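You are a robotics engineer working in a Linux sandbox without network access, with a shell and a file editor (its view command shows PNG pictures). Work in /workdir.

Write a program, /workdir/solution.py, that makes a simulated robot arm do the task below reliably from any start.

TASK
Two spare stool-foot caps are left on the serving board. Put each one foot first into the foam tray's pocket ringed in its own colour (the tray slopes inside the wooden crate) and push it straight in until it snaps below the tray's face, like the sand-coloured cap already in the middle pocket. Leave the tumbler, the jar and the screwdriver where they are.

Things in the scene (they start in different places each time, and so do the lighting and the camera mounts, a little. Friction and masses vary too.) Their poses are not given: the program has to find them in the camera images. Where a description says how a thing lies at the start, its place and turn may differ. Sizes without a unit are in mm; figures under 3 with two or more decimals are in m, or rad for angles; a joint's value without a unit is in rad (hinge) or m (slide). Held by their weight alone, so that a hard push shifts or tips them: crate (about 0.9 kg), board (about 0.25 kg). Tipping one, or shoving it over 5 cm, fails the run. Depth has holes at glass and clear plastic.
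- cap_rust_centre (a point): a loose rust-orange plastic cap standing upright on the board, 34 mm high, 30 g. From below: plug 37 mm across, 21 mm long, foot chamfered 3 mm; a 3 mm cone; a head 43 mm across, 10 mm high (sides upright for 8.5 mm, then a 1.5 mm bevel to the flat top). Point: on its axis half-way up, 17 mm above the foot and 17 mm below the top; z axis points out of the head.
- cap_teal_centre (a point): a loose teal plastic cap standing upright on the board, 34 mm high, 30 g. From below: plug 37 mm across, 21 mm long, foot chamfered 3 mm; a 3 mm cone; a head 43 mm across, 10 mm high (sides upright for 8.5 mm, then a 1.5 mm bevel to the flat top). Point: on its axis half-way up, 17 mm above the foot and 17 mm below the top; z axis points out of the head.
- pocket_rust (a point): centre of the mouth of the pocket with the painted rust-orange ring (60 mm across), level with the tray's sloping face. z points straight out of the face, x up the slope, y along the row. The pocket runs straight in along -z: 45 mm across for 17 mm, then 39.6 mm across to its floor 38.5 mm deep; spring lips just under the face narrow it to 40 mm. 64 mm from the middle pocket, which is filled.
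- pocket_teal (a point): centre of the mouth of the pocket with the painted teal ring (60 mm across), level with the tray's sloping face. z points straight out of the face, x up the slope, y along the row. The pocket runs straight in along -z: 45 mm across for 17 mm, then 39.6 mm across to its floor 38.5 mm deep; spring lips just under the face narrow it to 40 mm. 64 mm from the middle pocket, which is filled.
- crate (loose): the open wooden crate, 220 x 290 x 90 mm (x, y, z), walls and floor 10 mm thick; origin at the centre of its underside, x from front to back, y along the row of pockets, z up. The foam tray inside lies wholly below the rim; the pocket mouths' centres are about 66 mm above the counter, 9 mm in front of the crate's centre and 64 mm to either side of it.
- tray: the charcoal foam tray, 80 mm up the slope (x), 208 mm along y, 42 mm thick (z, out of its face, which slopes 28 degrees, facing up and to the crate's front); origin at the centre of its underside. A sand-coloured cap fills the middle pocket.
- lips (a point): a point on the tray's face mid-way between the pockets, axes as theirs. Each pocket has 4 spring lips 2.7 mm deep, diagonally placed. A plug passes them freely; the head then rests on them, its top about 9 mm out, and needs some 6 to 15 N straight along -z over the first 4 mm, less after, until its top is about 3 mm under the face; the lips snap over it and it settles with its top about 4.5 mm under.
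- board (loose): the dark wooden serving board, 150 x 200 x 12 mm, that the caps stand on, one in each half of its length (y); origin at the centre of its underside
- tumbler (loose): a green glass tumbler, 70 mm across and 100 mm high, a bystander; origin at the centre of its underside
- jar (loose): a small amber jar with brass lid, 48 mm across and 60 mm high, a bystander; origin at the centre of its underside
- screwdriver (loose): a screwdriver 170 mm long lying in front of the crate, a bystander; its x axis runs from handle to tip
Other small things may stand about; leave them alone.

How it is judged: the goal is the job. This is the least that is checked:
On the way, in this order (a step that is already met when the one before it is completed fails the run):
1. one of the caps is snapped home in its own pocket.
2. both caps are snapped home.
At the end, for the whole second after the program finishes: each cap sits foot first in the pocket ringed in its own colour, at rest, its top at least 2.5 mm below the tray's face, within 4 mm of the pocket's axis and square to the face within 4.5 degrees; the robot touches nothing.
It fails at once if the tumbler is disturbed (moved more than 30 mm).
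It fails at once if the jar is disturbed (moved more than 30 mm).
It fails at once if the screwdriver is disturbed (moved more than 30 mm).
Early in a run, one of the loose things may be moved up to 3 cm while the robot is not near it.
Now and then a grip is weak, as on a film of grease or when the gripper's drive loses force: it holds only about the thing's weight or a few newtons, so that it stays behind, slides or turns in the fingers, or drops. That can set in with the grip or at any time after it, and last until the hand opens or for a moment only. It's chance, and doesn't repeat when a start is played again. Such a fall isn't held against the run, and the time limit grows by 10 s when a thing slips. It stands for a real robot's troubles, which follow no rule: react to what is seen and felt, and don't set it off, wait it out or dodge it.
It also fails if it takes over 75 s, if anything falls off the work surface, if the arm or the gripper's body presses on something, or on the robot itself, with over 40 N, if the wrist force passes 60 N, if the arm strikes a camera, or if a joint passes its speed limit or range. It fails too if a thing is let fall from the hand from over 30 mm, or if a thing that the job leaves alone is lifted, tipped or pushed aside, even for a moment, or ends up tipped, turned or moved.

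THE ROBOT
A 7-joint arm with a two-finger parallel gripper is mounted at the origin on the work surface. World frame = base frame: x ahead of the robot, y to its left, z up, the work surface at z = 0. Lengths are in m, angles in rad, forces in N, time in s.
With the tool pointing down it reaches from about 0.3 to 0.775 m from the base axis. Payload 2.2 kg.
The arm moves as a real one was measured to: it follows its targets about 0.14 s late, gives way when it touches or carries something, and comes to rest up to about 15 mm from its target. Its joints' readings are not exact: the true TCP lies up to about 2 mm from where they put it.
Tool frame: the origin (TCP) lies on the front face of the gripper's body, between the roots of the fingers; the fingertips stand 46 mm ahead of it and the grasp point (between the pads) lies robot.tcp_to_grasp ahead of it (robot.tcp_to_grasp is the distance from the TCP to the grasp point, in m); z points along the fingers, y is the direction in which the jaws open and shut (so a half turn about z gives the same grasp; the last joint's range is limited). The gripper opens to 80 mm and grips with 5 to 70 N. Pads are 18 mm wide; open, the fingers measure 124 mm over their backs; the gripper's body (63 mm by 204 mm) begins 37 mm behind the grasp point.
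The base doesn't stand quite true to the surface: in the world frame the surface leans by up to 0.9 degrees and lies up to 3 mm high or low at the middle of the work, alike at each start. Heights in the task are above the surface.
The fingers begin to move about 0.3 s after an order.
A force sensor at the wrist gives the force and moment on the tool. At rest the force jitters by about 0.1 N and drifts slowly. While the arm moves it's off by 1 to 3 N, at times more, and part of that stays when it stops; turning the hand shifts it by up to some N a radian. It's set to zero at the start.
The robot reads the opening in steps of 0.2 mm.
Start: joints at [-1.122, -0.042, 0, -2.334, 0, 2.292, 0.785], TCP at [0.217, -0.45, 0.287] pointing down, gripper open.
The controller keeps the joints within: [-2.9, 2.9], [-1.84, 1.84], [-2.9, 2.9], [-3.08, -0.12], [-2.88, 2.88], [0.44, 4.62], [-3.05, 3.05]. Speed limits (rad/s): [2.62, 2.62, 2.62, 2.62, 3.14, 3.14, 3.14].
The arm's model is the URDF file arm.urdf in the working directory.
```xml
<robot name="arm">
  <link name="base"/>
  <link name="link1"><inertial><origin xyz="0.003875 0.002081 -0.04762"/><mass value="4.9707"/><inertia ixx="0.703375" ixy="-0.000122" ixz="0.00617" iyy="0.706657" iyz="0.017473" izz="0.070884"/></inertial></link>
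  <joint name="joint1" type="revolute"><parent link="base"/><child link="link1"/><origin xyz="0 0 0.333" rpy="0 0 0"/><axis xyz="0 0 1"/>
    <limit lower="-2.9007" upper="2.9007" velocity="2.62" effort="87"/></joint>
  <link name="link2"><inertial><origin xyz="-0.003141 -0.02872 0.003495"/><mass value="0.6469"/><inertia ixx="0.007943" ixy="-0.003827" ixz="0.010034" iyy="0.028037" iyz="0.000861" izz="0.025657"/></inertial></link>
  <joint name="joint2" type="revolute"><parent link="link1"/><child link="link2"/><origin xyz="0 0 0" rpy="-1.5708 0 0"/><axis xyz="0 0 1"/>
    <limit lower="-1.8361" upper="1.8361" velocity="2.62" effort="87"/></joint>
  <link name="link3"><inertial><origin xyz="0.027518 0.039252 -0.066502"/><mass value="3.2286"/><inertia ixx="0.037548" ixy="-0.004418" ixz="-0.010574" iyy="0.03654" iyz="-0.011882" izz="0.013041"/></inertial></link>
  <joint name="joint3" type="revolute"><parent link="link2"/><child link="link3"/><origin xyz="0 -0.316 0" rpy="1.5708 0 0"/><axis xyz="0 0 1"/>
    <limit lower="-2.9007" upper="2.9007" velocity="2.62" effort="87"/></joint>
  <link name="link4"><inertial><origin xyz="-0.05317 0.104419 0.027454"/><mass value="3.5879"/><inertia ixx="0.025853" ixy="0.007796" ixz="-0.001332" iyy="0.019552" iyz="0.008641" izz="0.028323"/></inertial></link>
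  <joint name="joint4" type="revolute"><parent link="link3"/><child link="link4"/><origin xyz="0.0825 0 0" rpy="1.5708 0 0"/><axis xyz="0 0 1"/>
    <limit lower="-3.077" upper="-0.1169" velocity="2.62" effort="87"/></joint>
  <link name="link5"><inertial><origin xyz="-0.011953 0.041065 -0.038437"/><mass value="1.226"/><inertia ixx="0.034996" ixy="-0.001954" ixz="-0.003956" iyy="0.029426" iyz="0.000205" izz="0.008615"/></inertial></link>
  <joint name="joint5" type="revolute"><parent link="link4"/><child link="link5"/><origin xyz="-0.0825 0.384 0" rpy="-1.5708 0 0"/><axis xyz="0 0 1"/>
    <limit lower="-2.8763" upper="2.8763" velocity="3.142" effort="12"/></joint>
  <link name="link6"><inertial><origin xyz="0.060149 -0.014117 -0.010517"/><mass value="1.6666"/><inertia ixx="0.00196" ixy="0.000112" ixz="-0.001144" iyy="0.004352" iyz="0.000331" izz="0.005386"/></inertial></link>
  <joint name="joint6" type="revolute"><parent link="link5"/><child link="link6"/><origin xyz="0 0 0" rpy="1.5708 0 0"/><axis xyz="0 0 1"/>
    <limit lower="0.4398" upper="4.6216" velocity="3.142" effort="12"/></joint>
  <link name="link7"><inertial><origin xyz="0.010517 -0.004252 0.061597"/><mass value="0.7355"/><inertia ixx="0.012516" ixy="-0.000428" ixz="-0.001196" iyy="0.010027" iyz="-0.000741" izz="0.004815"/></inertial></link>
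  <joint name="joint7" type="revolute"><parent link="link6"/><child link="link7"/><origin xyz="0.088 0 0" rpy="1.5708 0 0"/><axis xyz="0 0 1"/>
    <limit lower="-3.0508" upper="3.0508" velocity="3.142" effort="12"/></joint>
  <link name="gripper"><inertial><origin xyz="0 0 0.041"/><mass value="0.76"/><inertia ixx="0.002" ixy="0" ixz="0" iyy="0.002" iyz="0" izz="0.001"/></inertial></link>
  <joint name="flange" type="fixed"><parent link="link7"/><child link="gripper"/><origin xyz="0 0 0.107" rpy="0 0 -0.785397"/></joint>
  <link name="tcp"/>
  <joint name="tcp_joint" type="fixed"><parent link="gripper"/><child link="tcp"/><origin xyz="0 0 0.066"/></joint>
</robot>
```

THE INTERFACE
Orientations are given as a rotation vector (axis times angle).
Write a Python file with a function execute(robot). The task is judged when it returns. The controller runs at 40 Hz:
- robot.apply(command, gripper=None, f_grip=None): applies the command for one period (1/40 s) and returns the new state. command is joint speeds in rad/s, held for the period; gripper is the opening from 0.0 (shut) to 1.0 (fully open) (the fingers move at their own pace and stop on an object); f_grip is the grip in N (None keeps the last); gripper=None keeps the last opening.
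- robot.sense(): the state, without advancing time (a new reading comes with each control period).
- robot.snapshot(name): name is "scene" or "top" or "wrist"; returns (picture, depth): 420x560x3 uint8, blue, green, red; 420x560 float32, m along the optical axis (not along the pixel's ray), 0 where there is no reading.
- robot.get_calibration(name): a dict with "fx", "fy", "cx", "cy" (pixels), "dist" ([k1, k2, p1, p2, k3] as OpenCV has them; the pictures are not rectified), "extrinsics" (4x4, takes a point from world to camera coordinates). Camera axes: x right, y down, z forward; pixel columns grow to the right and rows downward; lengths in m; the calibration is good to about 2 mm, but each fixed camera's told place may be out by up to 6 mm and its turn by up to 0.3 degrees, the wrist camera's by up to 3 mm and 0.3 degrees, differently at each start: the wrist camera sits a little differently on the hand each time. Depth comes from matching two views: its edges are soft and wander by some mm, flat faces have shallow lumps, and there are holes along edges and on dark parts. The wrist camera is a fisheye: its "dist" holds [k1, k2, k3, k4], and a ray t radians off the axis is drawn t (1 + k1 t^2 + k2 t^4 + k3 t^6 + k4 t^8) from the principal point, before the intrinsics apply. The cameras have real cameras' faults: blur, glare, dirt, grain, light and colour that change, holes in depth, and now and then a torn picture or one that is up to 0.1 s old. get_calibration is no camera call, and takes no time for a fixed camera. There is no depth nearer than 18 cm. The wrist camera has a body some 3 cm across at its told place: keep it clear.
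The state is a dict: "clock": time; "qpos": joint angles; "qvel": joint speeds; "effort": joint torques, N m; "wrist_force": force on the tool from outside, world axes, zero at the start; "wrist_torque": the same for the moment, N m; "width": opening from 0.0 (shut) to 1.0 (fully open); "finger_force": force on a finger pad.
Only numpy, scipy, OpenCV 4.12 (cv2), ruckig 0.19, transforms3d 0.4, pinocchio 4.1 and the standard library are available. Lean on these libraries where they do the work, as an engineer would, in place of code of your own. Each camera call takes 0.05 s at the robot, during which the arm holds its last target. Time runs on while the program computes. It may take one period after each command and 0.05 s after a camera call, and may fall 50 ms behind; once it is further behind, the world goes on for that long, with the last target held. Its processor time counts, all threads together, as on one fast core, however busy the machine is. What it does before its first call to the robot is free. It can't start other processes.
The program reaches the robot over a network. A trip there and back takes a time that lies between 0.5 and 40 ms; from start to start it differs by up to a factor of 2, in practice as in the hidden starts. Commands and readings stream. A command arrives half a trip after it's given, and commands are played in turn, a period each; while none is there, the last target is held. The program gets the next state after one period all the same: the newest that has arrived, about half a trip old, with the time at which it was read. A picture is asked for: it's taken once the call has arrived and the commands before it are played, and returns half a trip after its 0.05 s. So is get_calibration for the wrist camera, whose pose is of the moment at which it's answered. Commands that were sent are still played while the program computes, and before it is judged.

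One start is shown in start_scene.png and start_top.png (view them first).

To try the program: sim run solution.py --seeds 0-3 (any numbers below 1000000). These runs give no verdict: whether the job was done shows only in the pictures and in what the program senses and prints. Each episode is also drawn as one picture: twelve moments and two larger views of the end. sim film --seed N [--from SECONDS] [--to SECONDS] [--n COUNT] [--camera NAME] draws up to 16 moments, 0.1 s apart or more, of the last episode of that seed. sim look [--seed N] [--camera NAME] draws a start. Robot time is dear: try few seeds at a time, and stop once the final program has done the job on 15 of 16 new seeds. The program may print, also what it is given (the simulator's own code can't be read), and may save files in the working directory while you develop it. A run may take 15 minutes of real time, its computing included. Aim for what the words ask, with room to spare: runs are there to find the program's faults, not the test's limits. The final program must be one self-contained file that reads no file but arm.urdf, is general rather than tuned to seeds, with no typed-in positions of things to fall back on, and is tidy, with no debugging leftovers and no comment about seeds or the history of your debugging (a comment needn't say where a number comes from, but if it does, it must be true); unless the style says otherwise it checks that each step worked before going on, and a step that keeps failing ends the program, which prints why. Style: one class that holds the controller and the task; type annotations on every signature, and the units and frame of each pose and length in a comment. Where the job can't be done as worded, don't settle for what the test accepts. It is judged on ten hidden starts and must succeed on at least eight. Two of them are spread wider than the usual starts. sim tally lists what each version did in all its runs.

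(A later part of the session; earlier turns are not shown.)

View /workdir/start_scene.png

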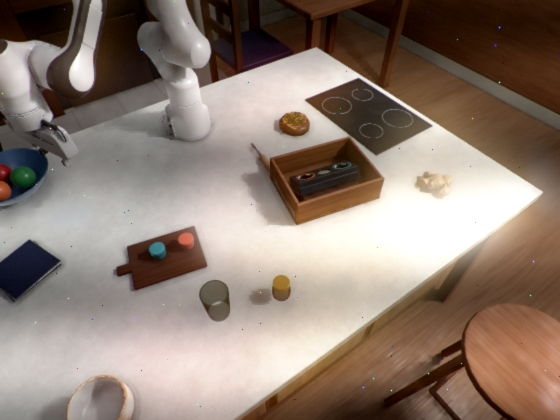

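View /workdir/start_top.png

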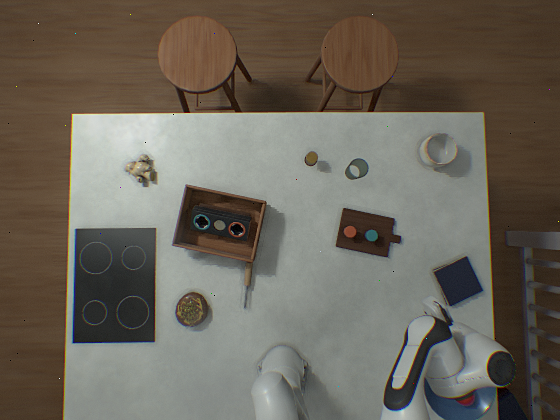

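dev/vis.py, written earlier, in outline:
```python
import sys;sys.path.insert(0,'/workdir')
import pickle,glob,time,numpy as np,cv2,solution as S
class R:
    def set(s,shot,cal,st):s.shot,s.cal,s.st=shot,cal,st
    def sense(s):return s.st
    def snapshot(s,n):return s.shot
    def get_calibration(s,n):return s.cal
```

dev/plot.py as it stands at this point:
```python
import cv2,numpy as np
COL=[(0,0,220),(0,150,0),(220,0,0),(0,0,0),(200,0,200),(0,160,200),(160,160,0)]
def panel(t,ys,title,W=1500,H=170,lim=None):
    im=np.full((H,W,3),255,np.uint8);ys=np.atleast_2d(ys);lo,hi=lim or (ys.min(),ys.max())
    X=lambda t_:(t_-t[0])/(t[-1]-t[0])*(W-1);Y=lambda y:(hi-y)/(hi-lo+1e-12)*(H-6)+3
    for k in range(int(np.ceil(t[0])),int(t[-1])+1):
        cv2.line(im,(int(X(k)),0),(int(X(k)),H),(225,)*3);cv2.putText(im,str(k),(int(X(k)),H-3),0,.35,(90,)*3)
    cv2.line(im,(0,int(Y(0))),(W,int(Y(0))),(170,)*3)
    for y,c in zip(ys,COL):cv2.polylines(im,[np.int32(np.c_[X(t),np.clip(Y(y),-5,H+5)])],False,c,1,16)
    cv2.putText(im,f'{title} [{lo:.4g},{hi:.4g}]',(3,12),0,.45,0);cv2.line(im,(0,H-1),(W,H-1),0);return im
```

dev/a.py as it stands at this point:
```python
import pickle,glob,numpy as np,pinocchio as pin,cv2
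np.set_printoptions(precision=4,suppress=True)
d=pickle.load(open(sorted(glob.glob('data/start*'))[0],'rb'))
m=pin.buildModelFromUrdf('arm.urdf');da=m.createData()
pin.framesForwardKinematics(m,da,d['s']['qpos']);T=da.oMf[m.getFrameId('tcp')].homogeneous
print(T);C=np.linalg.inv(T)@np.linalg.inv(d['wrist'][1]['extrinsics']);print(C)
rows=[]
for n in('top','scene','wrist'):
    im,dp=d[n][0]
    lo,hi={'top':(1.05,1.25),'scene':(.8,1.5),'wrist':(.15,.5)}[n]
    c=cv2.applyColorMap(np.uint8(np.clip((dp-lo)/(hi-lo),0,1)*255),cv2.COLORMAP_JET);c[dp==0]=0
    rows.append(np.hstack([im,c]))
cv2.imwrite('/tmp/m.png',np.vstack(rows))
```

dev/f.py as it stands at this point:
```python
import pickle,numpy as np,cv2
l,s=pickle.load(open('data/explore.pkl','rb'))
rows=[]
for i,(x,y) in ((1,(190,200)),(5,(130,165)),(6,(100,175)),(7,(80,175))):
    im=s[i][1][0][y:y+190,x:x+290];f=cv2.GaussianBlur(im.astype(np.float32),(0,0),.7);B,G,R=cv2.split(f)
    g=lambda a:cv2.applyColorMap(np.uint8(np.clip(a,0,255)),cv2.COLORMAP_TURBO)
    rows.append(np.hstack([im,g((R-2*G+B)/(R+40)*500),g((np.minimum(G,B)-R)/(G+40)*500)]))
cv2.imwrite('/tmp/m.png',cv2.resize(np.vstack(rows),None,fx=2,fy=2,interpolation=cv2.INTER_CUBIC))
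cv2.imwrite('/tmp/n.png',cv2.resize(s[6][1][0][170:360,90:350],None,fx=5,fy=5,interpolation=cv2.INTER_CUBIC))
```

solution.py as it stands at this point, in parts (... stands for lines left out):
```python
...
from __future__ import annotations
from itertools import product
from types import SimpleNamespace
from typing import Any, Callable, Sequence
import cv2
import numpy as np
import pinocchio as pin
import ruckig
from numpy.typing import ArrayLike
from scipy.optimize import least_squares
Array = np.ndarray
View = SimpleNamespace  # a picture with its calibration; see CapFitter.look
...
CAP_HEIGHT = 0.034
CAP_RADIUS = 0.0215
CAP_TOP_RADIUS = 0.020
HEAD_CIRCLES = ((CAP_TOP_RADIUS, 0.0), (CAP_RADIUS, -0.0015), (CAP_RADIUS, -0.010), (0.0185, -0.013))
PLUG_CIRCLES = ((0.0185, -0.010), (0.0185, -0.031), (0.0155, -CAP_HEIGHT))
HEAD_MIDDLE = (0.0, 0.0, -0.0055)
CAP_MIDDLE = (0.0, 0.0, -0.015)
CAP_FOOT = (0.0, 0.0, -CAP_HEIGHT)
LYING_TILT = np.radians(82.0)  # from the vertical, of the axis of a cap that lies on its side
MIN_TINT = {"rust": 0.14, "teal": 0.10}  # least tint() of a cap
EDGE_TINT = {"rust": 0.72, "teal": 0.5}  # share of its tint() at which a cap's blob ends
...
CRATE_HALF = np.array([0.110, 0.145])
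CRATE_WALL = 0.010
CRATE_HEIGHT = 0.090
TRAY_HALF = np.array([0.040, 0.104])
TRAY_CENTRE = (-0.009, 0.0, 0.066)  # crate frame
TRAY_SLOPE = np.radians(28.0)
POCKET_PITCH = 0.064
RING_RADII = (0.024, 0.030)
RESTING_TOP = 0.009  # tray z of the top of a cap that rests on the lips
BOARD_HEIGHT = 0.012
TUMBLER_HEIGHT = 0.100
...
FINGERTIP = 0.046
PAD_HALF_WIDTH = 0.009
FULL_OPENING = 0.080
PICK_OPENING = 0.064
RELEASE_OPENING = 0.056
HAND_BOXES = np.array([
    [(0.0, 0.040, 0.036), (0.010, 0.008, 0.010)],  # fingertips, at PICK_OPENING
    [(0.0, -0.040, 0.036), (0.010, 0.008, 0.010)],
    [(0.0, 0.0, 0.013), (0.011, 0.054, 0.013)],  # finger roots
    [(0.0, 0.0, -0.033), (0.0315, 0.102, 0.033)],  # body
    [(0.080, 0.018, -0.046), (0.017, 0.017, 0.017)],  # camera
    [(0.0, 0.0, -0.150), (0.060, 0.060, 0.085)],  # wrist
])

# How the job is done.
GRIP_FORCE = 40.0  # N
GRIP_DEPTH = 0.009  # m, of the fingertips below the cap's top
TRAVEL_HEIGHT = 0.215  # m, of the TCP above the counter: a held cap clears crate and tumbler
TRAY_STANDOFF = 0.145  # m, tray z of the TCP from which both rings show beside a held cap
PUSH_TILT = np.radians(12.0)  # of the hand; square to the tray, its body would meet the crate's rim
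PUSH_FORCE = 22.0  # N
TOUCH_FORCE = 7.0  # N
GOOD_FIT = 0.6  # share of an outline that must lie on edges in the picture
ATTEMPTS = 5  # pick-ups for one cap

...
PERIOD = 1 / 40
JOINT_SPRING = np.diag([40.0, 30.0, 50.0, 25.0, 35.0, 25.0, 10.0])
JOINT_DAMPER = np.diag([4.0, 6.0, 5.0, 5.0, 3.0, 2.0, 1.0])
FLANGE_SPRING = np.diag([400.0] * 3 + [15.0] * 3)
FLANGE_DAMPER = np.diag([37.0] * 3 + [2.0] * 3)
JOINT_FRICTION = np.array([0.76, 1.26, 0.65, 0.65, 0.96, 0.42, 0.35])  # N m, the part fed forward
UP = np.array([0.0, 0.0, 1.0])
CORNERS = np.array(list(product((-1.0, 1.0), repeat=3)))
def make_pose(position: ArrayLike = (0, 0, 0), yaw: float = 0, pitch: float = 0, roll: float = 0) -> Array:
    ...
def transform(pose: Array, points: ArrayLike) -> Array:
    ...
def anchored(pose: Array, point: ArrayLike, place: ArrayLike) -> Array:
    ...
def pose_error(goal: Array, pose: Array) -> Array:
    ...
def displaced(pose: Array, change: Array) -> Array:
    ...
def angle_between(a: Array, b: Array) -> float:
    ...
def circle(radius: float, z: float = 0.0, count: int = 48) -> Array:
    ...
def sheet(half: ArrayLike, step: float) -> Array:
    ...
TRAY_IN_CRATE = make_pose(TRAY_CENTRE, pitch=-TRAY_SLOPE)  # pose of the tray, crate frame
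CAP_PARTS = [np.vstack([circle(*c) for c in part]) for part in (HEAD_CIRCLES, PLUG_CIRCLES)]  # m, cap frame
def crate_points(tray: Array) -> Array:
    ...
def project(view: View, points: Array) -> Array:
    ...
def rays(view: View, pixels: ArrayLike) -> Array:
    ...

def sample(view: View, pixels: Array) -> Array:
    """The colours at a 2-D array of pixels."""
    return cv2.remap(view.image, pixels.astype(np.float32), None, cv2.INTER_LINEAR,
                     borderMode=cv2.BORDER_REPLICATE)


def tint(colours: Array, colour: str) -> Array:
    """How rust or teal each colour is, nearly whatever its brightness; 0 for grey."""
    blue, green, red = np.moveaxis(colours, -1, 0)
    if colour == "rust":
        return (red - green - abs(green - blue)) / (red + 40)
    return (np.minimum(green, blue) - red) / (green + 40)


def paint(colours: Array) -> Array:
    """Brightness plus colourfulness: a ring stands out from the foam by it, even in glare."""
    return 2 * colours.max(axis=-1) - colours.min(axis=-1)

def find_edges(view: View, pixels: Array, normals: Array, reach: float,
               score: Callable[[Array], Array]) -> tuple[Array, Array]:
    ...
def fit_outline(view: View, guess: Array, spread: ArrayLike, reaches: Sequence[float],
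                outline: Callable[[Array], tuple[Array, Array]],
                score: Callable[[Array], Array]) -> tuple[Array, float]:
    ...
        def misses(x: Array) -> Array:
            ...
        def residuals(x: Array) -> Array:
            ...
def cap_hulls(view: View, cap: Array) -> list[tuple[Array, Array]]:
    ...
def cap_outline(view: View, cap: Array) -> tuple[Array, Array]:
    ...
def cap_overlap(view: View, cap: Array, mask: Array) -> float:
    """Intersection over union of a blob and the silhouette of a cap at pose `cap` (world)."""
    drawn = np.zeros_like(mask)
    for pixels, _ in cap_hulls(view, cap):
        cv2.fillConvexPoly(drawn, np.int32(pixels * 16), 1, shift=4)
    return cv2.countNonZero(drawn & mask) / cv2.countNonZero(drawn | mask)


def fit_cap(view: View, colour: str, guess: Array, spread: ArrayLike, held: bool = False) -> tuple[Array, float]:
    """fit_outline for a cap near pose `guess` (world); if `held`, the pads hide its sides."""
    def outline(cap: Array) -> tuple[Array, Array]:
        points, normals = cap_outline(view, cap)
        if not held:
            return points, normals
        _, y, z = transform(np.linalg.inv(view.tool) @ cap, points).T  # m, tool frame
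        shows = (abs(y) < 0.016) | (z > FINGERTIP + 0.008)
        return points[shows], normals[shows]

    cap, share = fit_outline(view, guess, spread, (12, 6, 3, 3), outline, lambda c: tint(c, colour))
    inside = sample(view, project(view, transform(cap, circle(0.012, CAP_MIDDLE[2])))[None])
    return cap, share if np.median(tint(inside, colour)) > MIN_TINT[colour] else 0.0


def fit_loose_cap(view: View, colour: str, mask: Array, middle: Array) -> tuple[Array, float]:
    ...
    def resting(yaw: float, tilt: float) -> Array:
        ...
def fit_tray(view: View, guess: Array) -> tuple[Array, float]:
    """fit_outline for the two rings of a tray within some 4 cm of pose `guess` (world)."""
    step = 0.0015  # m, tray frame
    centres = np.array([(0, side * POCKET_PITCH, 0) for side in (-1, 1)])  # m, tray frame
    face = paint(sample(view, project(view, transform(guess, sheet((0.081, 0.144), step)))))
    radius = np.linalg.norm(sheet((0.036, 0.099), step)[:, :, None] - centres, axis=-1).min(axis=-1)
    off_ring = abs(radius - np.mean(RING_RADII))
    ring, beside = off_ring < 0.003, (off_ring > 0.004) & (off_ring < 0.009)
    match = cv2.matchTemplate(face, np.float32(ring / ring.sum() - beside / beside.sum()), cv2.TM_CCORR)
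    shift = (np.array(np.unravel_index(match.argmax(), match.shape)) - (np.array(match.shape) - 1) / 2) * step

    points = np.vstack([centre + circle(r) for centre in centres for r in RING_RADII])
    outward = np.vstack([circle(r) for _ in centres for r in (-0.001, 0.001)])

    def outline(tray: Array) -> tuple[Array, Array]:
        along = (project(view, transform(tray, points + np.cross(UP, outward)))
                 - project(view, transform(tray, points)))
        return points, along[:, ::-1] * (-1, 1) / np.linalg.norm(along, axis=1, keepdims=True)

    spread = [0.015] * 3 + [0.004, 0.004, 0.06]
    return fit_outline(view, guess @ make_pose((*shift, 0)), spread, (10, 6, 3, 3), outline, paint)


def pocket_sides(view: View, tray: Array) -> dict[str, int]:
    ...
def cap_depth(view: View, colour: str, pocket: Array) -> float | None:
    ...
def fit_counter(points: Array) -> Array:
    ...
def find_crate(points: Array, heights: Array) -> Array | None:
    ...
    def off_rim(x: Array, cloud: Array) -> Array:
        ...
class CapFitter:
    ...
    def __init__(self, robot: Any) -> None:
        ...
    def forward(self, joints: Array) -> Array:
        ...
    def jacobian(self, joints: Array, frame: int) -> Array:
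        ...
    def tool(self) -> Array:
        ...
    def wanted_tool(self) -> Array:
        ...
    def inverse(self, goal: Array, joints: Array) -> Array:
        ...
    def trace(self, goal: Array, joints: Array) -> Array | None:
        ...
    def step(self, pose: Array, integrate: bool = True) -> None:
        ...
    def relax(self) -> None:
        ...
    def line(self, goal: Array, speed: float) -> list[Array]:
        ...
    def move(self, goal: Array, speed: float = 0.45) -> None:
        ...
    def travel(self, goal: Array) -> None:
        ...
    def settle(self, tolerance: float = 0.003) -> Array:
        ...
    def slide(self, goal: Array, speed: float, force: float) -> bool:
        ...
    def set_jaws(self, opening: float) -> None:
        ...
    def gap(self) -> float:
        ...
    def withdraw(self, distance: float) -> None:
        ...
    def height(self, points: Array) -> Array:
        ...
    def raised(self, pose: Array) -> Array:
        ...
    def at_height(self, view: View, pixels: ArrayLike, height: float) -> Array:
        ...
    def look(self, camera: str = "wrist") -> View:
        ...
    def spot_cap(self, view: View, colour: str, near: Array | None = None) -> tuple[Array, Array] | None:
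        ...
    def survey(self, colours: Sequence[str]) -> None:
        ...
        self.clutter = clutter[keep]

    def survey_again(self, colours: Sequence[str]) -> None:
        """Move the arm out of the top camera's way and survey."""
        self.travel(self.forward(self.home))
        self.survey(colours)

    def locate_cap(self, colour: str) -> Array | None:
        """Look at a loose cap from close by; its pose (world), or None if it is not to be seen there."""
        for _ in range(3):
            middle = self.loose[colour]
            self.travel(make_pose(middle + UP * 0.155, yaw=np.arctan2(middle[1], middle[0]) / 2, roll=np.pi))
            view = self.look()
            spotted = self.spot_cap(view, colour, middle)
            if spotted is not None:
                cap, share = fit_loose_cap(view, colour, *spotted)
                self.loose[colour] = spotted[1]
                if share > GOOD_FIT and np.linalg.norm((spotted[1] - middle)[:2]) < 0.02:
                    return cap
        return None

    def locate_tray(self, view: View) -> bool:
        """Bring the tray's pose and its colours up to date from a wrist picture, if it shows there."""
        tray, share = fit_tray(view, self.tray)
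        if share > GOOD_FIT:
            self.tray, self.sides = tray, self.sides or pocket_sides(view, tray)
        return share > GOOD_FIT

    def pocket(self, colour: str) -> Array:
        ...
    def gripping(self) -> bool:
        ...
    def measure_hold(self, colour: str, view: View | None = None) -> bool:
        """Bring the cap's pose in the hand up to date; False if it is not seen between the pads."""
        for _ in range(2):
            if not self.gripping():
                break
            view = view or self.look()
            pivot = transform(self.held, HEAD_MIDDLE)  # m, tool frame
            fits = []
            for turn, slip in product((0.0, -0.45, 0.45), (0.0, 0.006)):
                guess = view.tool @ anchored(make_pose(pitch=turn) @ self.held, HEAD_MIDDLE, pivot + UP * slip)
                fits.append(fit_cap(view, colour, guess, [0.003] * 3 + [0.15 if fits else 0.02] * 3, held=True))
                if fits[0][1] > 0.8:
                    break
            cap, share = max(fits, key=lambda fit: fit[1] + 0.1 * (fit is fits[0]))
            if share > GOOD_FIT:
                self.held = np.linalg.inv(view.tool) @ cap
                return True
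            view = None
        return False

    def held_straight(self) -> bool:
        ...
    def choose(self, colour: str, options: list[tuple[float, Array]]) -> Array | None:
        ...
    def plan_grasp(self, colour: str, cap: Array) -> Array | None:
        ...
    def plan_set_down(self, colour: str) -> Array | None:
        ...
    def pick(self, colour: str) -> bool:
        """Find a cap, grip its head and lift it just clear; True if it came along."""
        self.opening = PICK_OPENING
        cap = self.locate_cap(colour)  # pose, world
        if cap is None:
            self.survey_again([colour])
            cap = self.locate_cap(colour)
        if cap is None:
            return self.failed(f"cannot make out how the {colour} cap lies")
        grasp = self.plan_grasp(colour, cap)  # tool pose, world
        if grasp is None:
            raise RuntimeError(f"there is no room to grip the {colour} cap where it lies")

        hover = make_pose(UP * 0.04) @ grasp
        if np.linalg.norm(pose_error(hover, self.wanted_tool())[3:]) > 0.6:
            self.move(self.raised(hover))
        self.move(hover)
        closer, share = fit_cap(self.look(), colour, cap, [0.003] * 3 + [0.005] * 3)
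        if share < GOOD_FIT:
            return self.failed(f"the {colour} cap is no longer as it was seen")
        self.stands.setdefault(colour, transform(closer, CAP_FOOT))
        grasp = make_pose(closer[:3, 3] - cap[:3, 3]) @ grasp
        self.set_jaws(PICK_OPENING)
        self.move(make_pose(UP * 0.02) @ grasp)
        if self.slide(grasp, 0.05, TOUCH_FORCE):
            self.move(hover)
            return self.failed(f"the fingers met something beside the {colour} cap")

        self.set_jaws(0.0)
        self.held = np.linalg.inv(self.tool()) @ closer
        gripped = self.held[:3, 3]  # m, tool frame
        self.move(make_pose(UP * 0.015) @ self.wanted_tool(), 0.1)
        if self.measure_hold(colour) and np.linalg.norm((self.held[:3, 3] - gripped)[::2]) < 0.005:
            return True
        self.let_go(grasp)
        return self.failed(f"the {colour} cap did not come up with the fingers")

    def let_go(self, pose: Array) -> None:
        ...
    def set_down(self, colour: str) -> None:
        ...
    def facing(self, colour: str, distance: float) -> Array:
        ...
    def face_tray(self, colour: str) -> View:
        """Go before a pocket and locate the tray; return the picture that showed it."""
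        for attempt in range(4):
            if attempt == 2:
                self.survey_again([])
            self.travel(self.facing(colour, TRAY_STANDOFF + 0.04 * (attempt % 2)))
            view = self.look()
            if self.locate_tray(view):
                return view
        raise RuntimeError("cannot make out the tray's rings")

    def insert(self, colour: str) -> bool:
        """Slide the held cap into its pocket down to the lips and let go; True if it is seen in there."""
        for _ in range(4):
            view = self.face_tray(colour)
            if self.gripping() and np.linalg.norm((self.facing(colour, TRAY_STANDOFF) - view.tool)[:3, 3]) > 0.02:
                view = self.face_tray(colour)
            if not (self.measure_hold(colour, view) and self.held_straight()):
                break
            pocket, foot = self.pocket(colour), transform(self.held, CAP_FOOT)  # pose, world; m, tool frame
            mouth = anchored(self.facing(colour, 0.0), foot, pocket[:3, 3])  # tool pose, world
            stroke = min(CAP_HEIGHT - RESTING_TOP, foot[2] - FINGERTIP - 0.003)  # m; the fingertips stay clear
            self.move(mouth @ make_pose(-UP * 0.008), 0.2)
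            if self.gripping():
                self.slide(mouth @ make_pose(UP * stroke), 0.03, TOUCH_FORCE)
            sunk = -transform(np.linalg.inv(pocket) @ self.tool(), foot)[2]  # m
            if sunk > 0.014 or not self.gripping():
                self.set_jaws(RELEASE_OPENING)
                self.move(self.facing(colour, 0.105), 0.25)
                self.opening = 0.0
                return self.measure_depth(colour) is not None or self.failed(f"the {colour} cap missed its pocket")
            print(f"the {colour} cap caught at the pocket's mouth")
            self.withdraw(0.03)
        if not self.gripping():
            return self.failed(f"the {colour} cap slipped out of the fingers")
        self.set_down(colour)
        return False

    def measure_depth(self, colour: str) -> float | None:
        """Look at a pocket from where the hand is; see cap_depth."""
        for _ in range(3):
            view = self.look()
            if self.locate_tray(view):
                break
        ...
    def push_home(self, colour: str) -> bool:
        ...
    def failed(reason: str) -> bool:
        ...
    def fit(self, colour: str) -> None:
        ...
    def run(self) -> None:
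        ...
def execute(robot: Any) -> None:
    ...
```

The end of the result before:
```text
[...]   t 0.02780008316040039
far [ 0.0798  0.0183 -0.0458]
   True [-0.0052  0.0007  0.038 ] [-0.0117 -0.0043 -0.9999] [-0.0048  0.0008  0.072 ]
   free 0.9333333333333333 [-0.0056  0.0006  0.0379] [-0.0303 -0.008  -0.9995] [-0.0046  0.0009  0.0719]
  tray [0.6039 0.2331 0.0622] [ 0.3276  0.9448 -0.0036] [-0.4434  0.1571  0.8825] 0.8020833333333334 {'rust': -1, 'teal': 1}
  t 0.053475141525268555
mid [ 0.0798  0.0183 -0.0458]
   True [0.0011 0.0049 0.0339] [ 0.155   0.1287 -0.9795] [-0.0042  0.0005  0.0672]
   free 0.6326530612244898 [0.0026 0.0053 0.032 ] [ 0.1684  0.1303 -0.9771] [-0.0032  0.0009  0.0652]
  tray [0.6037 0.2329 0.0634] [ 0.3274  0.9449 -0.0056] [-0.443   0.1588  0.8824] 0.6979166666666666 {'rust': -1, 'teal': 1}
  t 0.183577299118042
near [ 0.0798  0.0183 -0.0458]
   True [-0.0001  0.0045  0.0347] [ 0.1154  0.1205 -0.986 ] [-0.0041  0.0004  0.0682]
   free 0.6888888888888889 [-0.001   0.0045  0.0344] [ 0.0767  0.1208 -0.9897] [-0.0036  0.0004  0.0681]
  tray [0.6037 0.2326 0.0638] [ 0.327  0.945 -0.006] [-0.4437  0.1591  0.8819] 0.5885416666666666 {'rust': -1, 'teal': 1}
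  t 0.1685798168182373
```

```bash
cd /workdir; cat > dev/edges.py <<'E'
from vis import *
last={};orig=S.find_edges
def fe(view,p,n,r,s):
    e,c=orig(view,p,n,r,s);last.update(p=p,e=e,c=c,v=view);return e,c
S.find_edges=fe
def draw(size=(600,500),text=''):
    p,e,c,v=(last[k] for k in 'pecv');lo=p.min(0)-15;hi=p.max(0)+15;k=min(np.array(size)/(hi-lo))
    im=cv2.warpAffine(np.uint8(v.image),np.array([[k,0,-lo[0]*k],[0,k,-lo[1]*k]]),size,flags=cv2.INTER_CUBIC)
    for a,b,ok in zip(p,e,c):
        cv2.circle(im,tuple(np.int32((a-lo)*k)),1,(255,0,0),-1);cv2.circle(im,tuple(np.int32((b-lo)*k)),2,(0,255,0) if ok else (255,0,255),-1)
    cv2.putText(im,text,(3,14),0,.5,(0,255,255),1);return im
if __name__=='__main__':
    d=pickle.load(open(sorted(glob.glob('data/start*'))[0],'rb'));r,c=mk(d['s']);r.set(*d['top'],d['s']);c.survey(['rust','teal'])
    l,s=pickle.load(open('data/explore.pkl','rb'));A=[];B=[]
    for name,*x in s[5:]:
        r.set(*x);v=c.look();c.held=S.make_pose((-.0045,.0006,.0372),roll=np.pi)
        print(c.measure_hold('rust',v),c.held[:3,3],c.held[:3,2])
        cap,sh=S.fit_cap(v,'rust',v.tool@S.make_pose((-.0045,.0006,.0372),roll=np.pi),[.003]*3+[.02]*3,True);A.append(draw(text=f'{sh:.2f}'));T,sh=S.fit_tray(v,c.tray);B.append(draw((600,300),f'{sh:.2f}'));print(T[:3,3])
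        o=v.eye;dd=S.rays(v,last['e']);Ti=np.linalg.inv(T);o=S.transform(Ti,o);dd=dd@Ti[:3,:3].T;P=o-dd*(o[2]/dd[:,2:]);P[:,1]=abs(P[:,1])-.064;print(np.median(np.hypot(P[:,0],P[:,1]).reshape(4,-1),axis=1))
    cv2.imwrite('/tmp/m.png',np.vstack([np.hstack(A),np.hstack(B)]))
E
OMP_NUM_THREADS=1 python3 dev/edges.py
```

View /tmp/m.png

```text
True [-0.0051  0.0009  0.038 ] [-0.0086  0.0016 -1.    ]
[0.6039 0.2331 0.0622]
[0.0239 0.0302 0.0225 0.0298]
True [-0.0032  0.0014  0.0351] [ 0.0097  0.0091 -0.9999]
[0.6037 0.2329 0.0634]
[0.0242 0.03   0.0229 0.0298]
True [-0.003   0.0017  0.0346] [ 0.0011  0.0179 -0.9998]
[0.6037 0.2326 0.0638]
[0.0243 0.0299 0.0231 0.0299]
```

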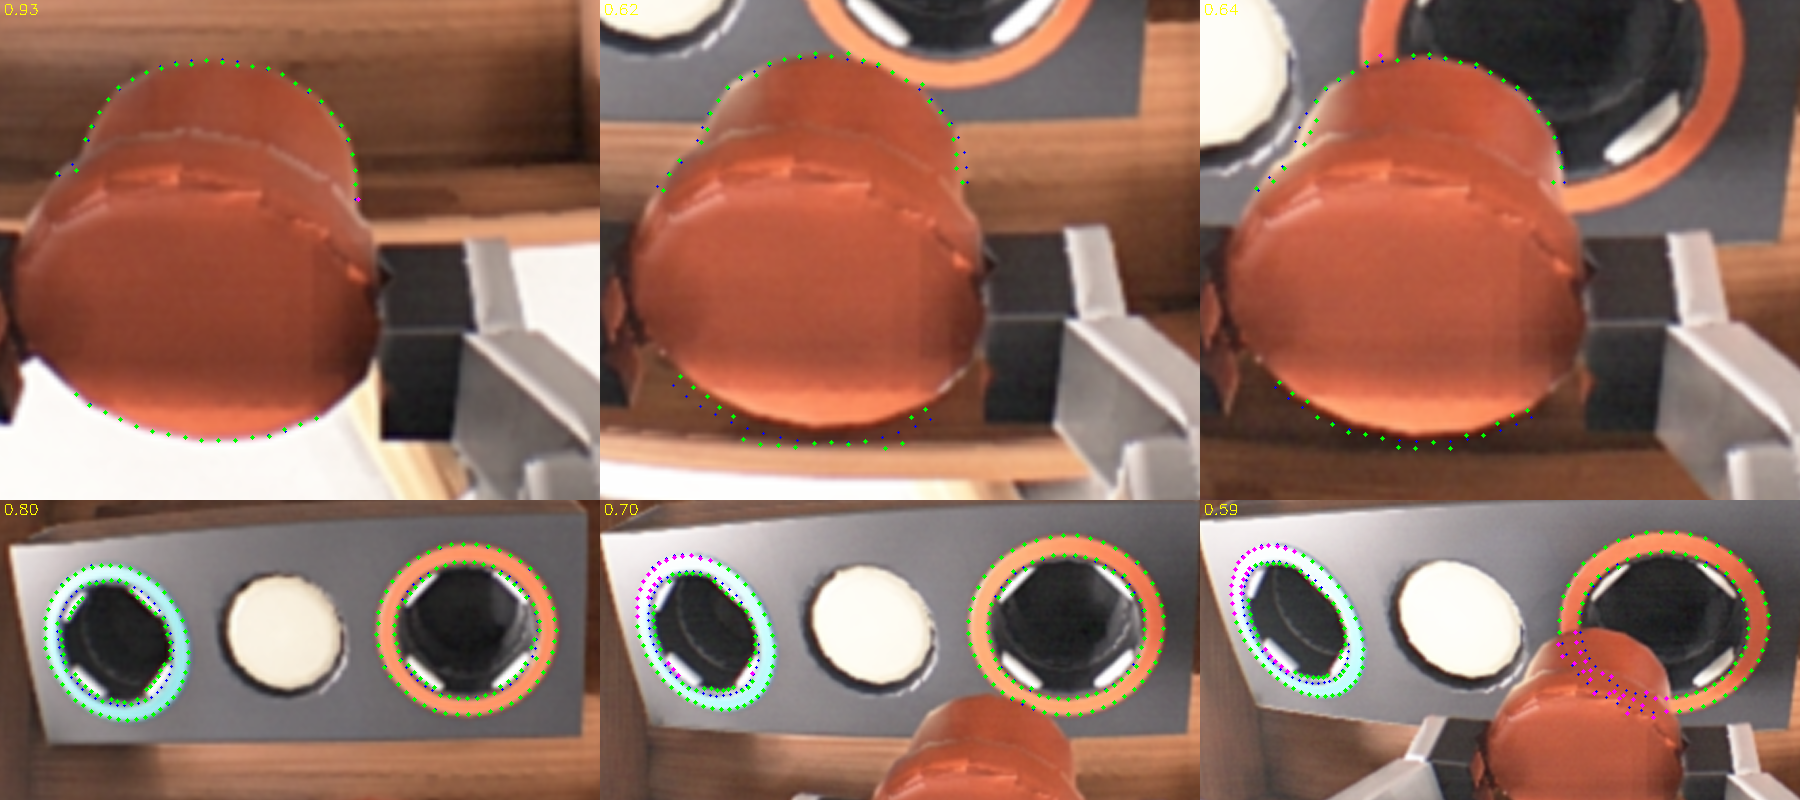

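```bash
cd /workdir; cat > dev/ed.py <<'E'
def edit(*pairs,path='/workdir/solution.py'):
    s=open(path).read()
    for a,b in zip(pairs[::2],pairs[1::2]):
        assert s.count(a)==1,(s.count(a),a)
        s=s.replace(a,b)
    open(path,'w').write(s)
E
cd dev; python3 - <<'E'
from ed import edit
edit('''def tint(colours: Array, colour: str) -> Array:
    """How rust or teal each colour is, nearly whatever its brightness; 0 for grey."""
    blue, green, red = np.moveaxis(colours, -1, 0)
    if colour == "rust":
        return (red - green - abs(green - blue)) / (red + 40)
    return (np.minimum(green, blue) - red) / (green + 40)
''','''def tint(colours: Array, colour: str, dark: float = 40.0) -> Array:
    """How rust or teal each colour is, 0 for grey; brightness matters little above the level `dark`."""
    blue, green, red = np.moveaxis(colours, -1, 0)
    if colour == "rust":
        return (red - green - abs(green - blue)) / (red + dark)
    return (np.minimum(green, blue) - red) / (green + dark)
''',
'''def fit_cap(view: View, colour: str, guess: Array, spread: ArrayLike, held: bool = False) -> tuple[Array, float]:
    """fit_outline for a cap near pose `guess` (world); if `held`, the pads hide its sides."""
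''','''def fit_cap(view: View, colour: str, guess: Array, spread: ArrayLike, reach: float = 10,
            held: bool = False) -> tuple[Array, float]:
    """fit_outline for a cap within `reach` pixels of pose `guess` (world).

    If the cap is `held`, poses and `spread` are in the tool frame, and the pads hide its sides.
    """
    if held:
        view = View(**{**vars(view), "extrinsics": view.extrinsics @ view.tool})

''',
'transform(np.linalg.inv(view.tool) @ cap, points).T','transform(cap, points).T',
'(12, 6, 3, 3), outline, lambda c: tint(c, colour))','(reach, 5, 3, 3), outline, lambda c: tint(c, colour, 400))',
'''guess = view.tool @ anchored(make_pose(pitch=turn) @ self.held, HEAD_MIDDLE, pivot + UP * slip)
                fits.append(fit_cap(view, colour, guess, [0.003] * 3 + [0.15 if fits else 0.02] * 3, held=True))''',
'''guess = anchored(make_pose(pitch=turn) @ self.held, HEAD_MIDDLE, pivot + UP * slip)
                play = 4 if fits else 1  # the first guess is that the cap has stayed put
                spread = [0.001 * play, 0.001, 0.001 * play, 0.005, 0.04 * play, 0.005]
                fits.append(fit_cap(view, colour, guess, spread, 5 + 2 * play, held=True))''',
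'''self.held = np.linalg.inv(view.tool) @ cap
                return True''','''self.held = cap
                return True''',
'''    points = np.vstack([centre + circle(r) for centre in centres for r in RING_RADII])
    outward = np.vstack([circle(r) for _ in centres for r in (-0.001, 0.001)])
''','''    points = np.vstack([centre + circle(RING_RADII[1]) for centre in centres])
    outward = np.vstack([circle(0.001)] * 2)
''','(10, 6, 3, 3), outline, paint','(9, 6, 4, 3, 3), outline, paint',
'TRAY_STANDOFF = 0.145','TRAY_STANDOFF = 0.150')
E
cd ..; sed -i "s/v.tool@S.make_pose((-.0045,.0006,.0372),roll=np.pi),\[.003\]\*3+\[.02\]\*3,True/S.make_pose((-.0045,.0006,.0372),roll=np.pi),[.001]*3+[.02]*3,7,True/; /^        o=v.eye/d" dev/edges.py
cat >> dev/edges.py <<'E'
    rng=np.random.default_rng(0)
    for k in (5,6):
        r.set(*s[k][1:]);v=c.look();res=[]
        for i in range(30):
            a=rng.uniform(0,7);G=S.displaced(T,np.r_[.035*np.cos(a),.035*np.sin(a),rng.normal()*.003,0,0,rng.normal()*.04]);F,sh=S.fit_tray(v,G);res.append((round(1e3*np.linalg.norm((F-T)[:3,3]),1).item(),round(sh,2)))
        print(res)
E
OMP_NUM_THREADS=1 python3 dev/edges.py
```

View /tmp/m.png

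```text
True [-0.0052  0.0008  0.0379] [-0.0157  0.     -0.9999]
[0.6038 0.2331 0.0625]
True [-0.0045  0.0009  0.0372] [ 0.0041  0.0007 -1.    ]
[0.6038 0.2329 0.0633]
True [-0.0042  0.001   0.0367] [-0.0018  0.0007 -1.    ]
[0.6038 0.2326 0.0635]
[(1.1, 1.0), (1.1, 1.0), (1.1, 1.0), (1.1, 1.0), (1.1, 1.0), (1.1, 1.0), (1.1, 1.0), (1.1, 1.0), (1.1, 1.0), (1.1, 1.0), (1.1, 1.0), (1.1, 1.0), (1.1, 1.0), (1.1, 1.0), (1.1, 1.0), (1.1, 1.0), (1.1, 1.0), (1.1, 1.0), (1.1, 1.0), (1.1, 1.0), (1.1, 1.0), (1.1, 1.0), (1.1, 1.0), (1.1, 1.0), (1.1, 1.0), (1.1, 1.0), (1.1, 1.0), (1.1, 1.0), (1.1, 1.0), (1.1, 1.0)]
[(0.4, 0.84), (0.4, 0.84), (0.4, 0.84), (0.4, 0.84), (0.4, 0.84), (0.4, 0.84), (0.4, 0.84), (0.4, 0.84), (0.4, 0.84), (0.4, 0.84), (0.4, 0.84), (0.4, 0.84), (0.4, 0.84), (0.4, 0.84), (0.4, 0.84), (0.4, 0.84), (0.4, 0.84), (0.4, 0.84), (0.4, 0.84), (0.4, 0.84), (0.4, 0.84), (0.4, 0.84), (0.4, 0.84), (0.4, 0.84), (0.4, 0.84), (0.4, 0.84), (0.4, 0.84), (0.4, 0.84), (0.4, 0.84), (0.4, 0.84)]
```

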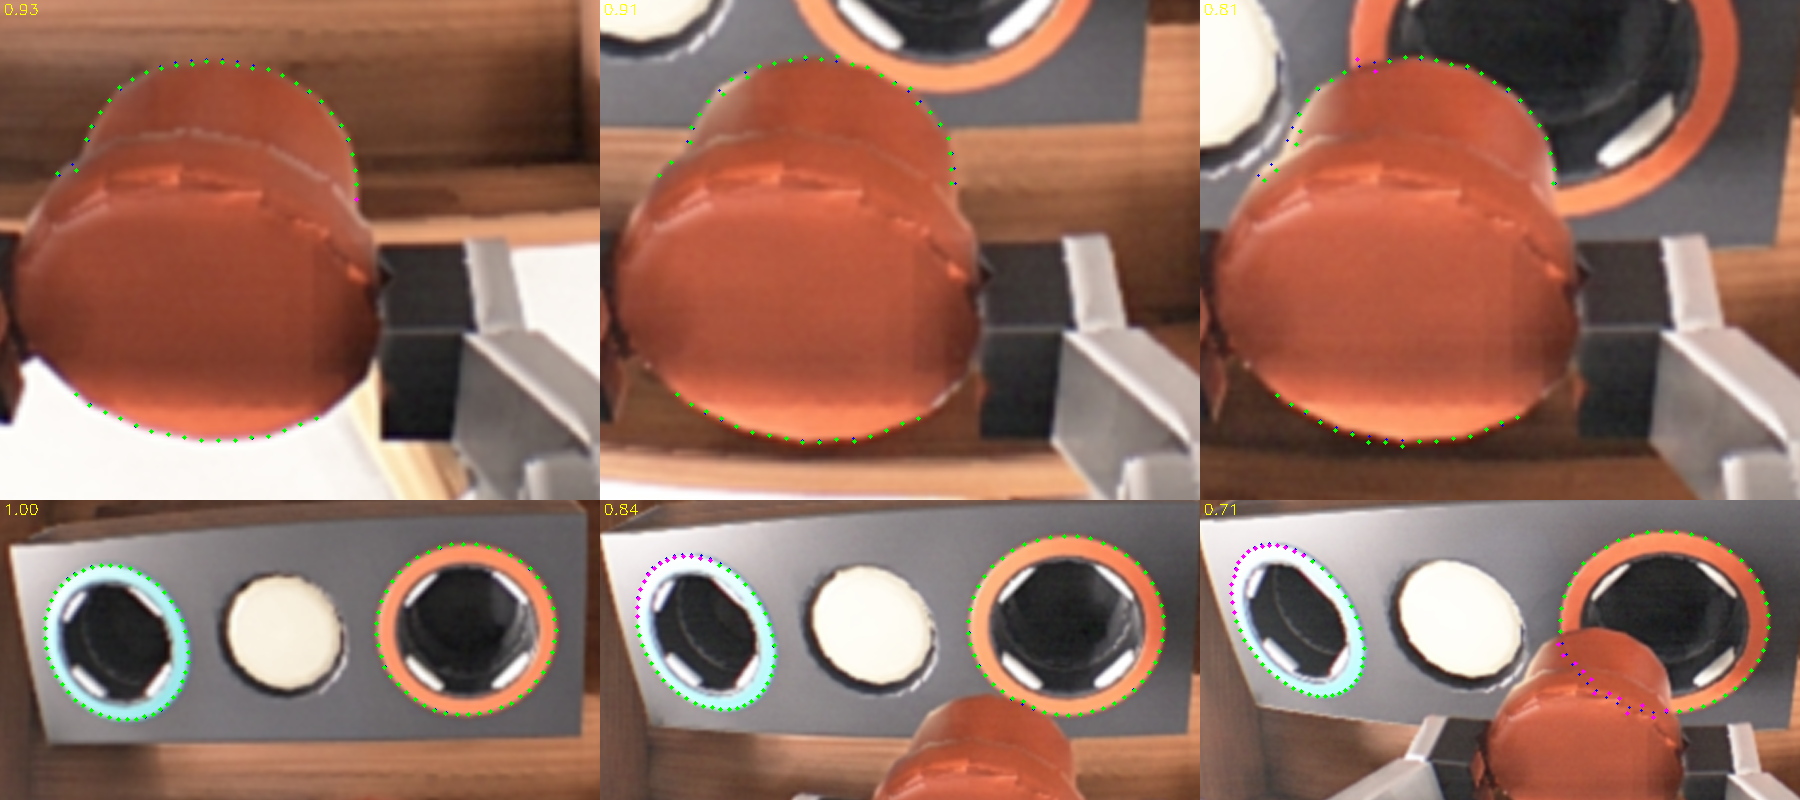

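```bash
cd /workdir; cat > dev/tail.py <<'E'

import pickle as _pk, time as _tm
class Logged(CapFitter):
    def __init__(s, r):
        super().__init__(r); s.log=[]; s.views=[]; s.ev=[]
    def step(s, pose, integrate=True):
        super().step(pose, integrate); s.log.append((pose, s.state))
    def look(s, camera="wrist"):
        v=super().look(camera); s.views.append((s.state['clock'],camera,v,s.tray,s.held,dict(s.loose),s.counter)); return v
def _wrap(name, info):
    f=getattr(CapFitter,name)
    def g(s,*a,**k):
        r=f(s,*a,**k); s.ev.append(f"{s.state['clock']:.1f} {name} {info(s,a,r)}"); return r
    setattr(Logged,name,g)
_mm=lambda x:[round(1e3*float(y),1) for y in x]
_wrap('survey',lambda s,a,r:(_mm(s.tray[:3,3]),round(float(np.degrees(np.arctan2(s.tray[1,0],s.tray[0,0]))),1),{k:_mm(v) for k,v in s.loose.items()}))
_wrap('locate_cap',lambda s,a,r:None if r is None else (_mm(r[:3,3]),_mm(r[:3,2])))
_wrap('measure_hold',lambda s,a,r:(r,_mm(s.held[:3,3]),_mm(s.held[:2,2]),round(s.gap()*1e3,1),_sh[-1]))
_wrap('locate_tray',lambda s,a,r:(r,_mm(s.tray[:3,3]),_sh[-1]))
_wrap('slide',lambda s,a,r:(r,'tip in tray',_mm(transform(np.linalg.inv(s.tray)@s.tool(),UP*FINGERTIP)),'left',_mm((a[0]-s.tool())[:3,3])))
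_wrap('measure_depth',lambda s,a,r:r)
_sh=[];_fo=fit_outline
def fit_outline(*a):
    r=_fo(*a);_sh.append(round(r[1],2));return r
def execute(robot):
    c=Logged(robot)
    try: c.run()
    finally:
        for x in c.views: x[2].image=np.uint8(x[2].image+.5)
        n=f'data/run_{_tm.time():.0f}.pkl';print('log',n,'end',c.state['clock'])
        _pk.dump((c.log,c.views,c.ev,_sh),open(n,'wb'))
E
cat > dev/run.sh <<'E'
#!/bin/bash
cd /workdir; cat solution.py dev/tail.py $2 > dev/logged.py; sim run dev/logged.py --seeds $1 | tee -a dev/history.txt
E
cat > dev/show.py <<'E'
from vis import *
from plot import panel
f=sys.argv[1] if len(sys.argv)>1 else '-1';f=sorted(glob.glob('data/run_*'))[int(f)] if f[0]=='-' else glob.glob(f'data/run_*{f}.pkl')[0]
log,views,ev,sh=pickle.load(open(f,'rb'));print(f);print('\n'.join(ev));print(sh)
r,c=mk(log[0][1]);t=np.array([s['clock'] for p,s in log]);T=np.array([c.forward(s['qpos']) for p,s in log]);W=np.array([p for p,s in log]);tip=[0,0,.046,1]
F=np.array([s['wrist_force'] for p,s in log]);tr=views[-1][3];L=(np.linalg.inv(tr)@T@tip)[:,:3];L[:,1]=abs(L[:,1])-.064
cv2.imwrite('/tmp/m.png',np.vstack([panel(t,((W-T)@tip)[:,:3].T*1e3,'err',H=220,lim=(-8,8)),panel(t,(F@tr[:3,:3]).T,'F tray',H=300),panel(t,L.T*1e3,'tip in pocket',H=300,lim=(-15,30)),panel(t,[[s['width']*80 for p,s in log],[s['finger_force'] for p,s in log]],'gap')]))
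A=[]
for x in views:
    im=cv2.resize(x[2].image,(400,300),interpolation=cv2.INTER_AREA);cv2.putText(im,f'{x[0]:.1f}',(5,290),0,.7,(0,255,255),2);A.append(im)
while len(A)%5:A.append(A[0]*0)
cv2.imwrite('/tmp/n.png',np.vstack([np.hstack(A[i:i+5]) for i in range(0,len(A),5)]))
E
chmod +x dev/run.sh; dev/run.sh 0; python3 dev/show.py
```

View /tmp/m.png

View /tmp/n.png

```text
seed 0: ran (31.59 s, 0.21 s of it while the program computed)
  peaks (forces smoothed over 0.04 s; joint_speed as a share of its limit): {'wrist_N': 30.54, 'joint_speed': 0.42}
  printed:
    the rust cap has not snapped in
    the rust cap has not snapped in
    stopped: the hand ran into something
    log data/run_1799218622.pkl end 30.2917
seed 0 drawn, picture: /workdir/pics/film_3_0.png
1 run
data/run_1799218622.pkl
0.2 survey ([609.3, 247.4, 64.2], -20.0, {'rust': [599.0, -167.7, 24.6], 'teal': [596.6, -283.8, 30.8]})
2.3 locate_cap ([586.7, -162.3, 40.1], [-0.6, 3.5, 1000.0])
4.9 slide (False, 'tip in tray', [96.3, -393.2, -81.5], 'left', [-0.0, 0.0, 0.2])
6.3 measure_hold (True, [0.0, 0.6, 36.5], [5.2, -0.4], 41.5, 0.98)
9.8 locate_tray (True, [603.8, 232.9, 62.7], 1.0)
10.7 locate_tray (True, [603.7, 232.9, 63.1], 0.83)
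10.7 measure_hold (True, [-0.2, 0.8, 36.7], [-0.0, -0.3], 41.5, 0.84)
13.1 slide (False, 'tip in tray', [0.2, -63.1, 2.7], 'left', [-0.2, -0.0, 0.3])
14.6 locate_tray (True, [603.5, 232.7, 63.2], 0.84)
14.6 measure_depth -0.010623825412630803
18.0 slide (True, 'tip in tray', [2.3, -62.3, -10.7], 'left', [2.5, -2.6, -23.8])
19.9 locate_tray (True, [613.8, 232.2, 63.1], 0.82)
19.9 measure_depth -0.0021176854286760393
23.5 slide (True, 'tip in tray', [6.4, -61.5, -13.0], 'left', [-1.9, -1.9, -23.7])
25.4 locate_tray (True, [627.7, 231.2, 63.1], 0.83)
25.4 measure_depth -0.0031387490098459163
29.4 slide (False, 'tip in tray', [9.8, -61.6, -15.0], 'left', [-5.5, -1.0, -23.5])
[0.72, 0.65, 0.38, 0.5, 0.5, 0.58, 0.45, 0.94, 0.98, 1.0, 0.83, 0.84, 0.84, 0.82, 0.83]
```

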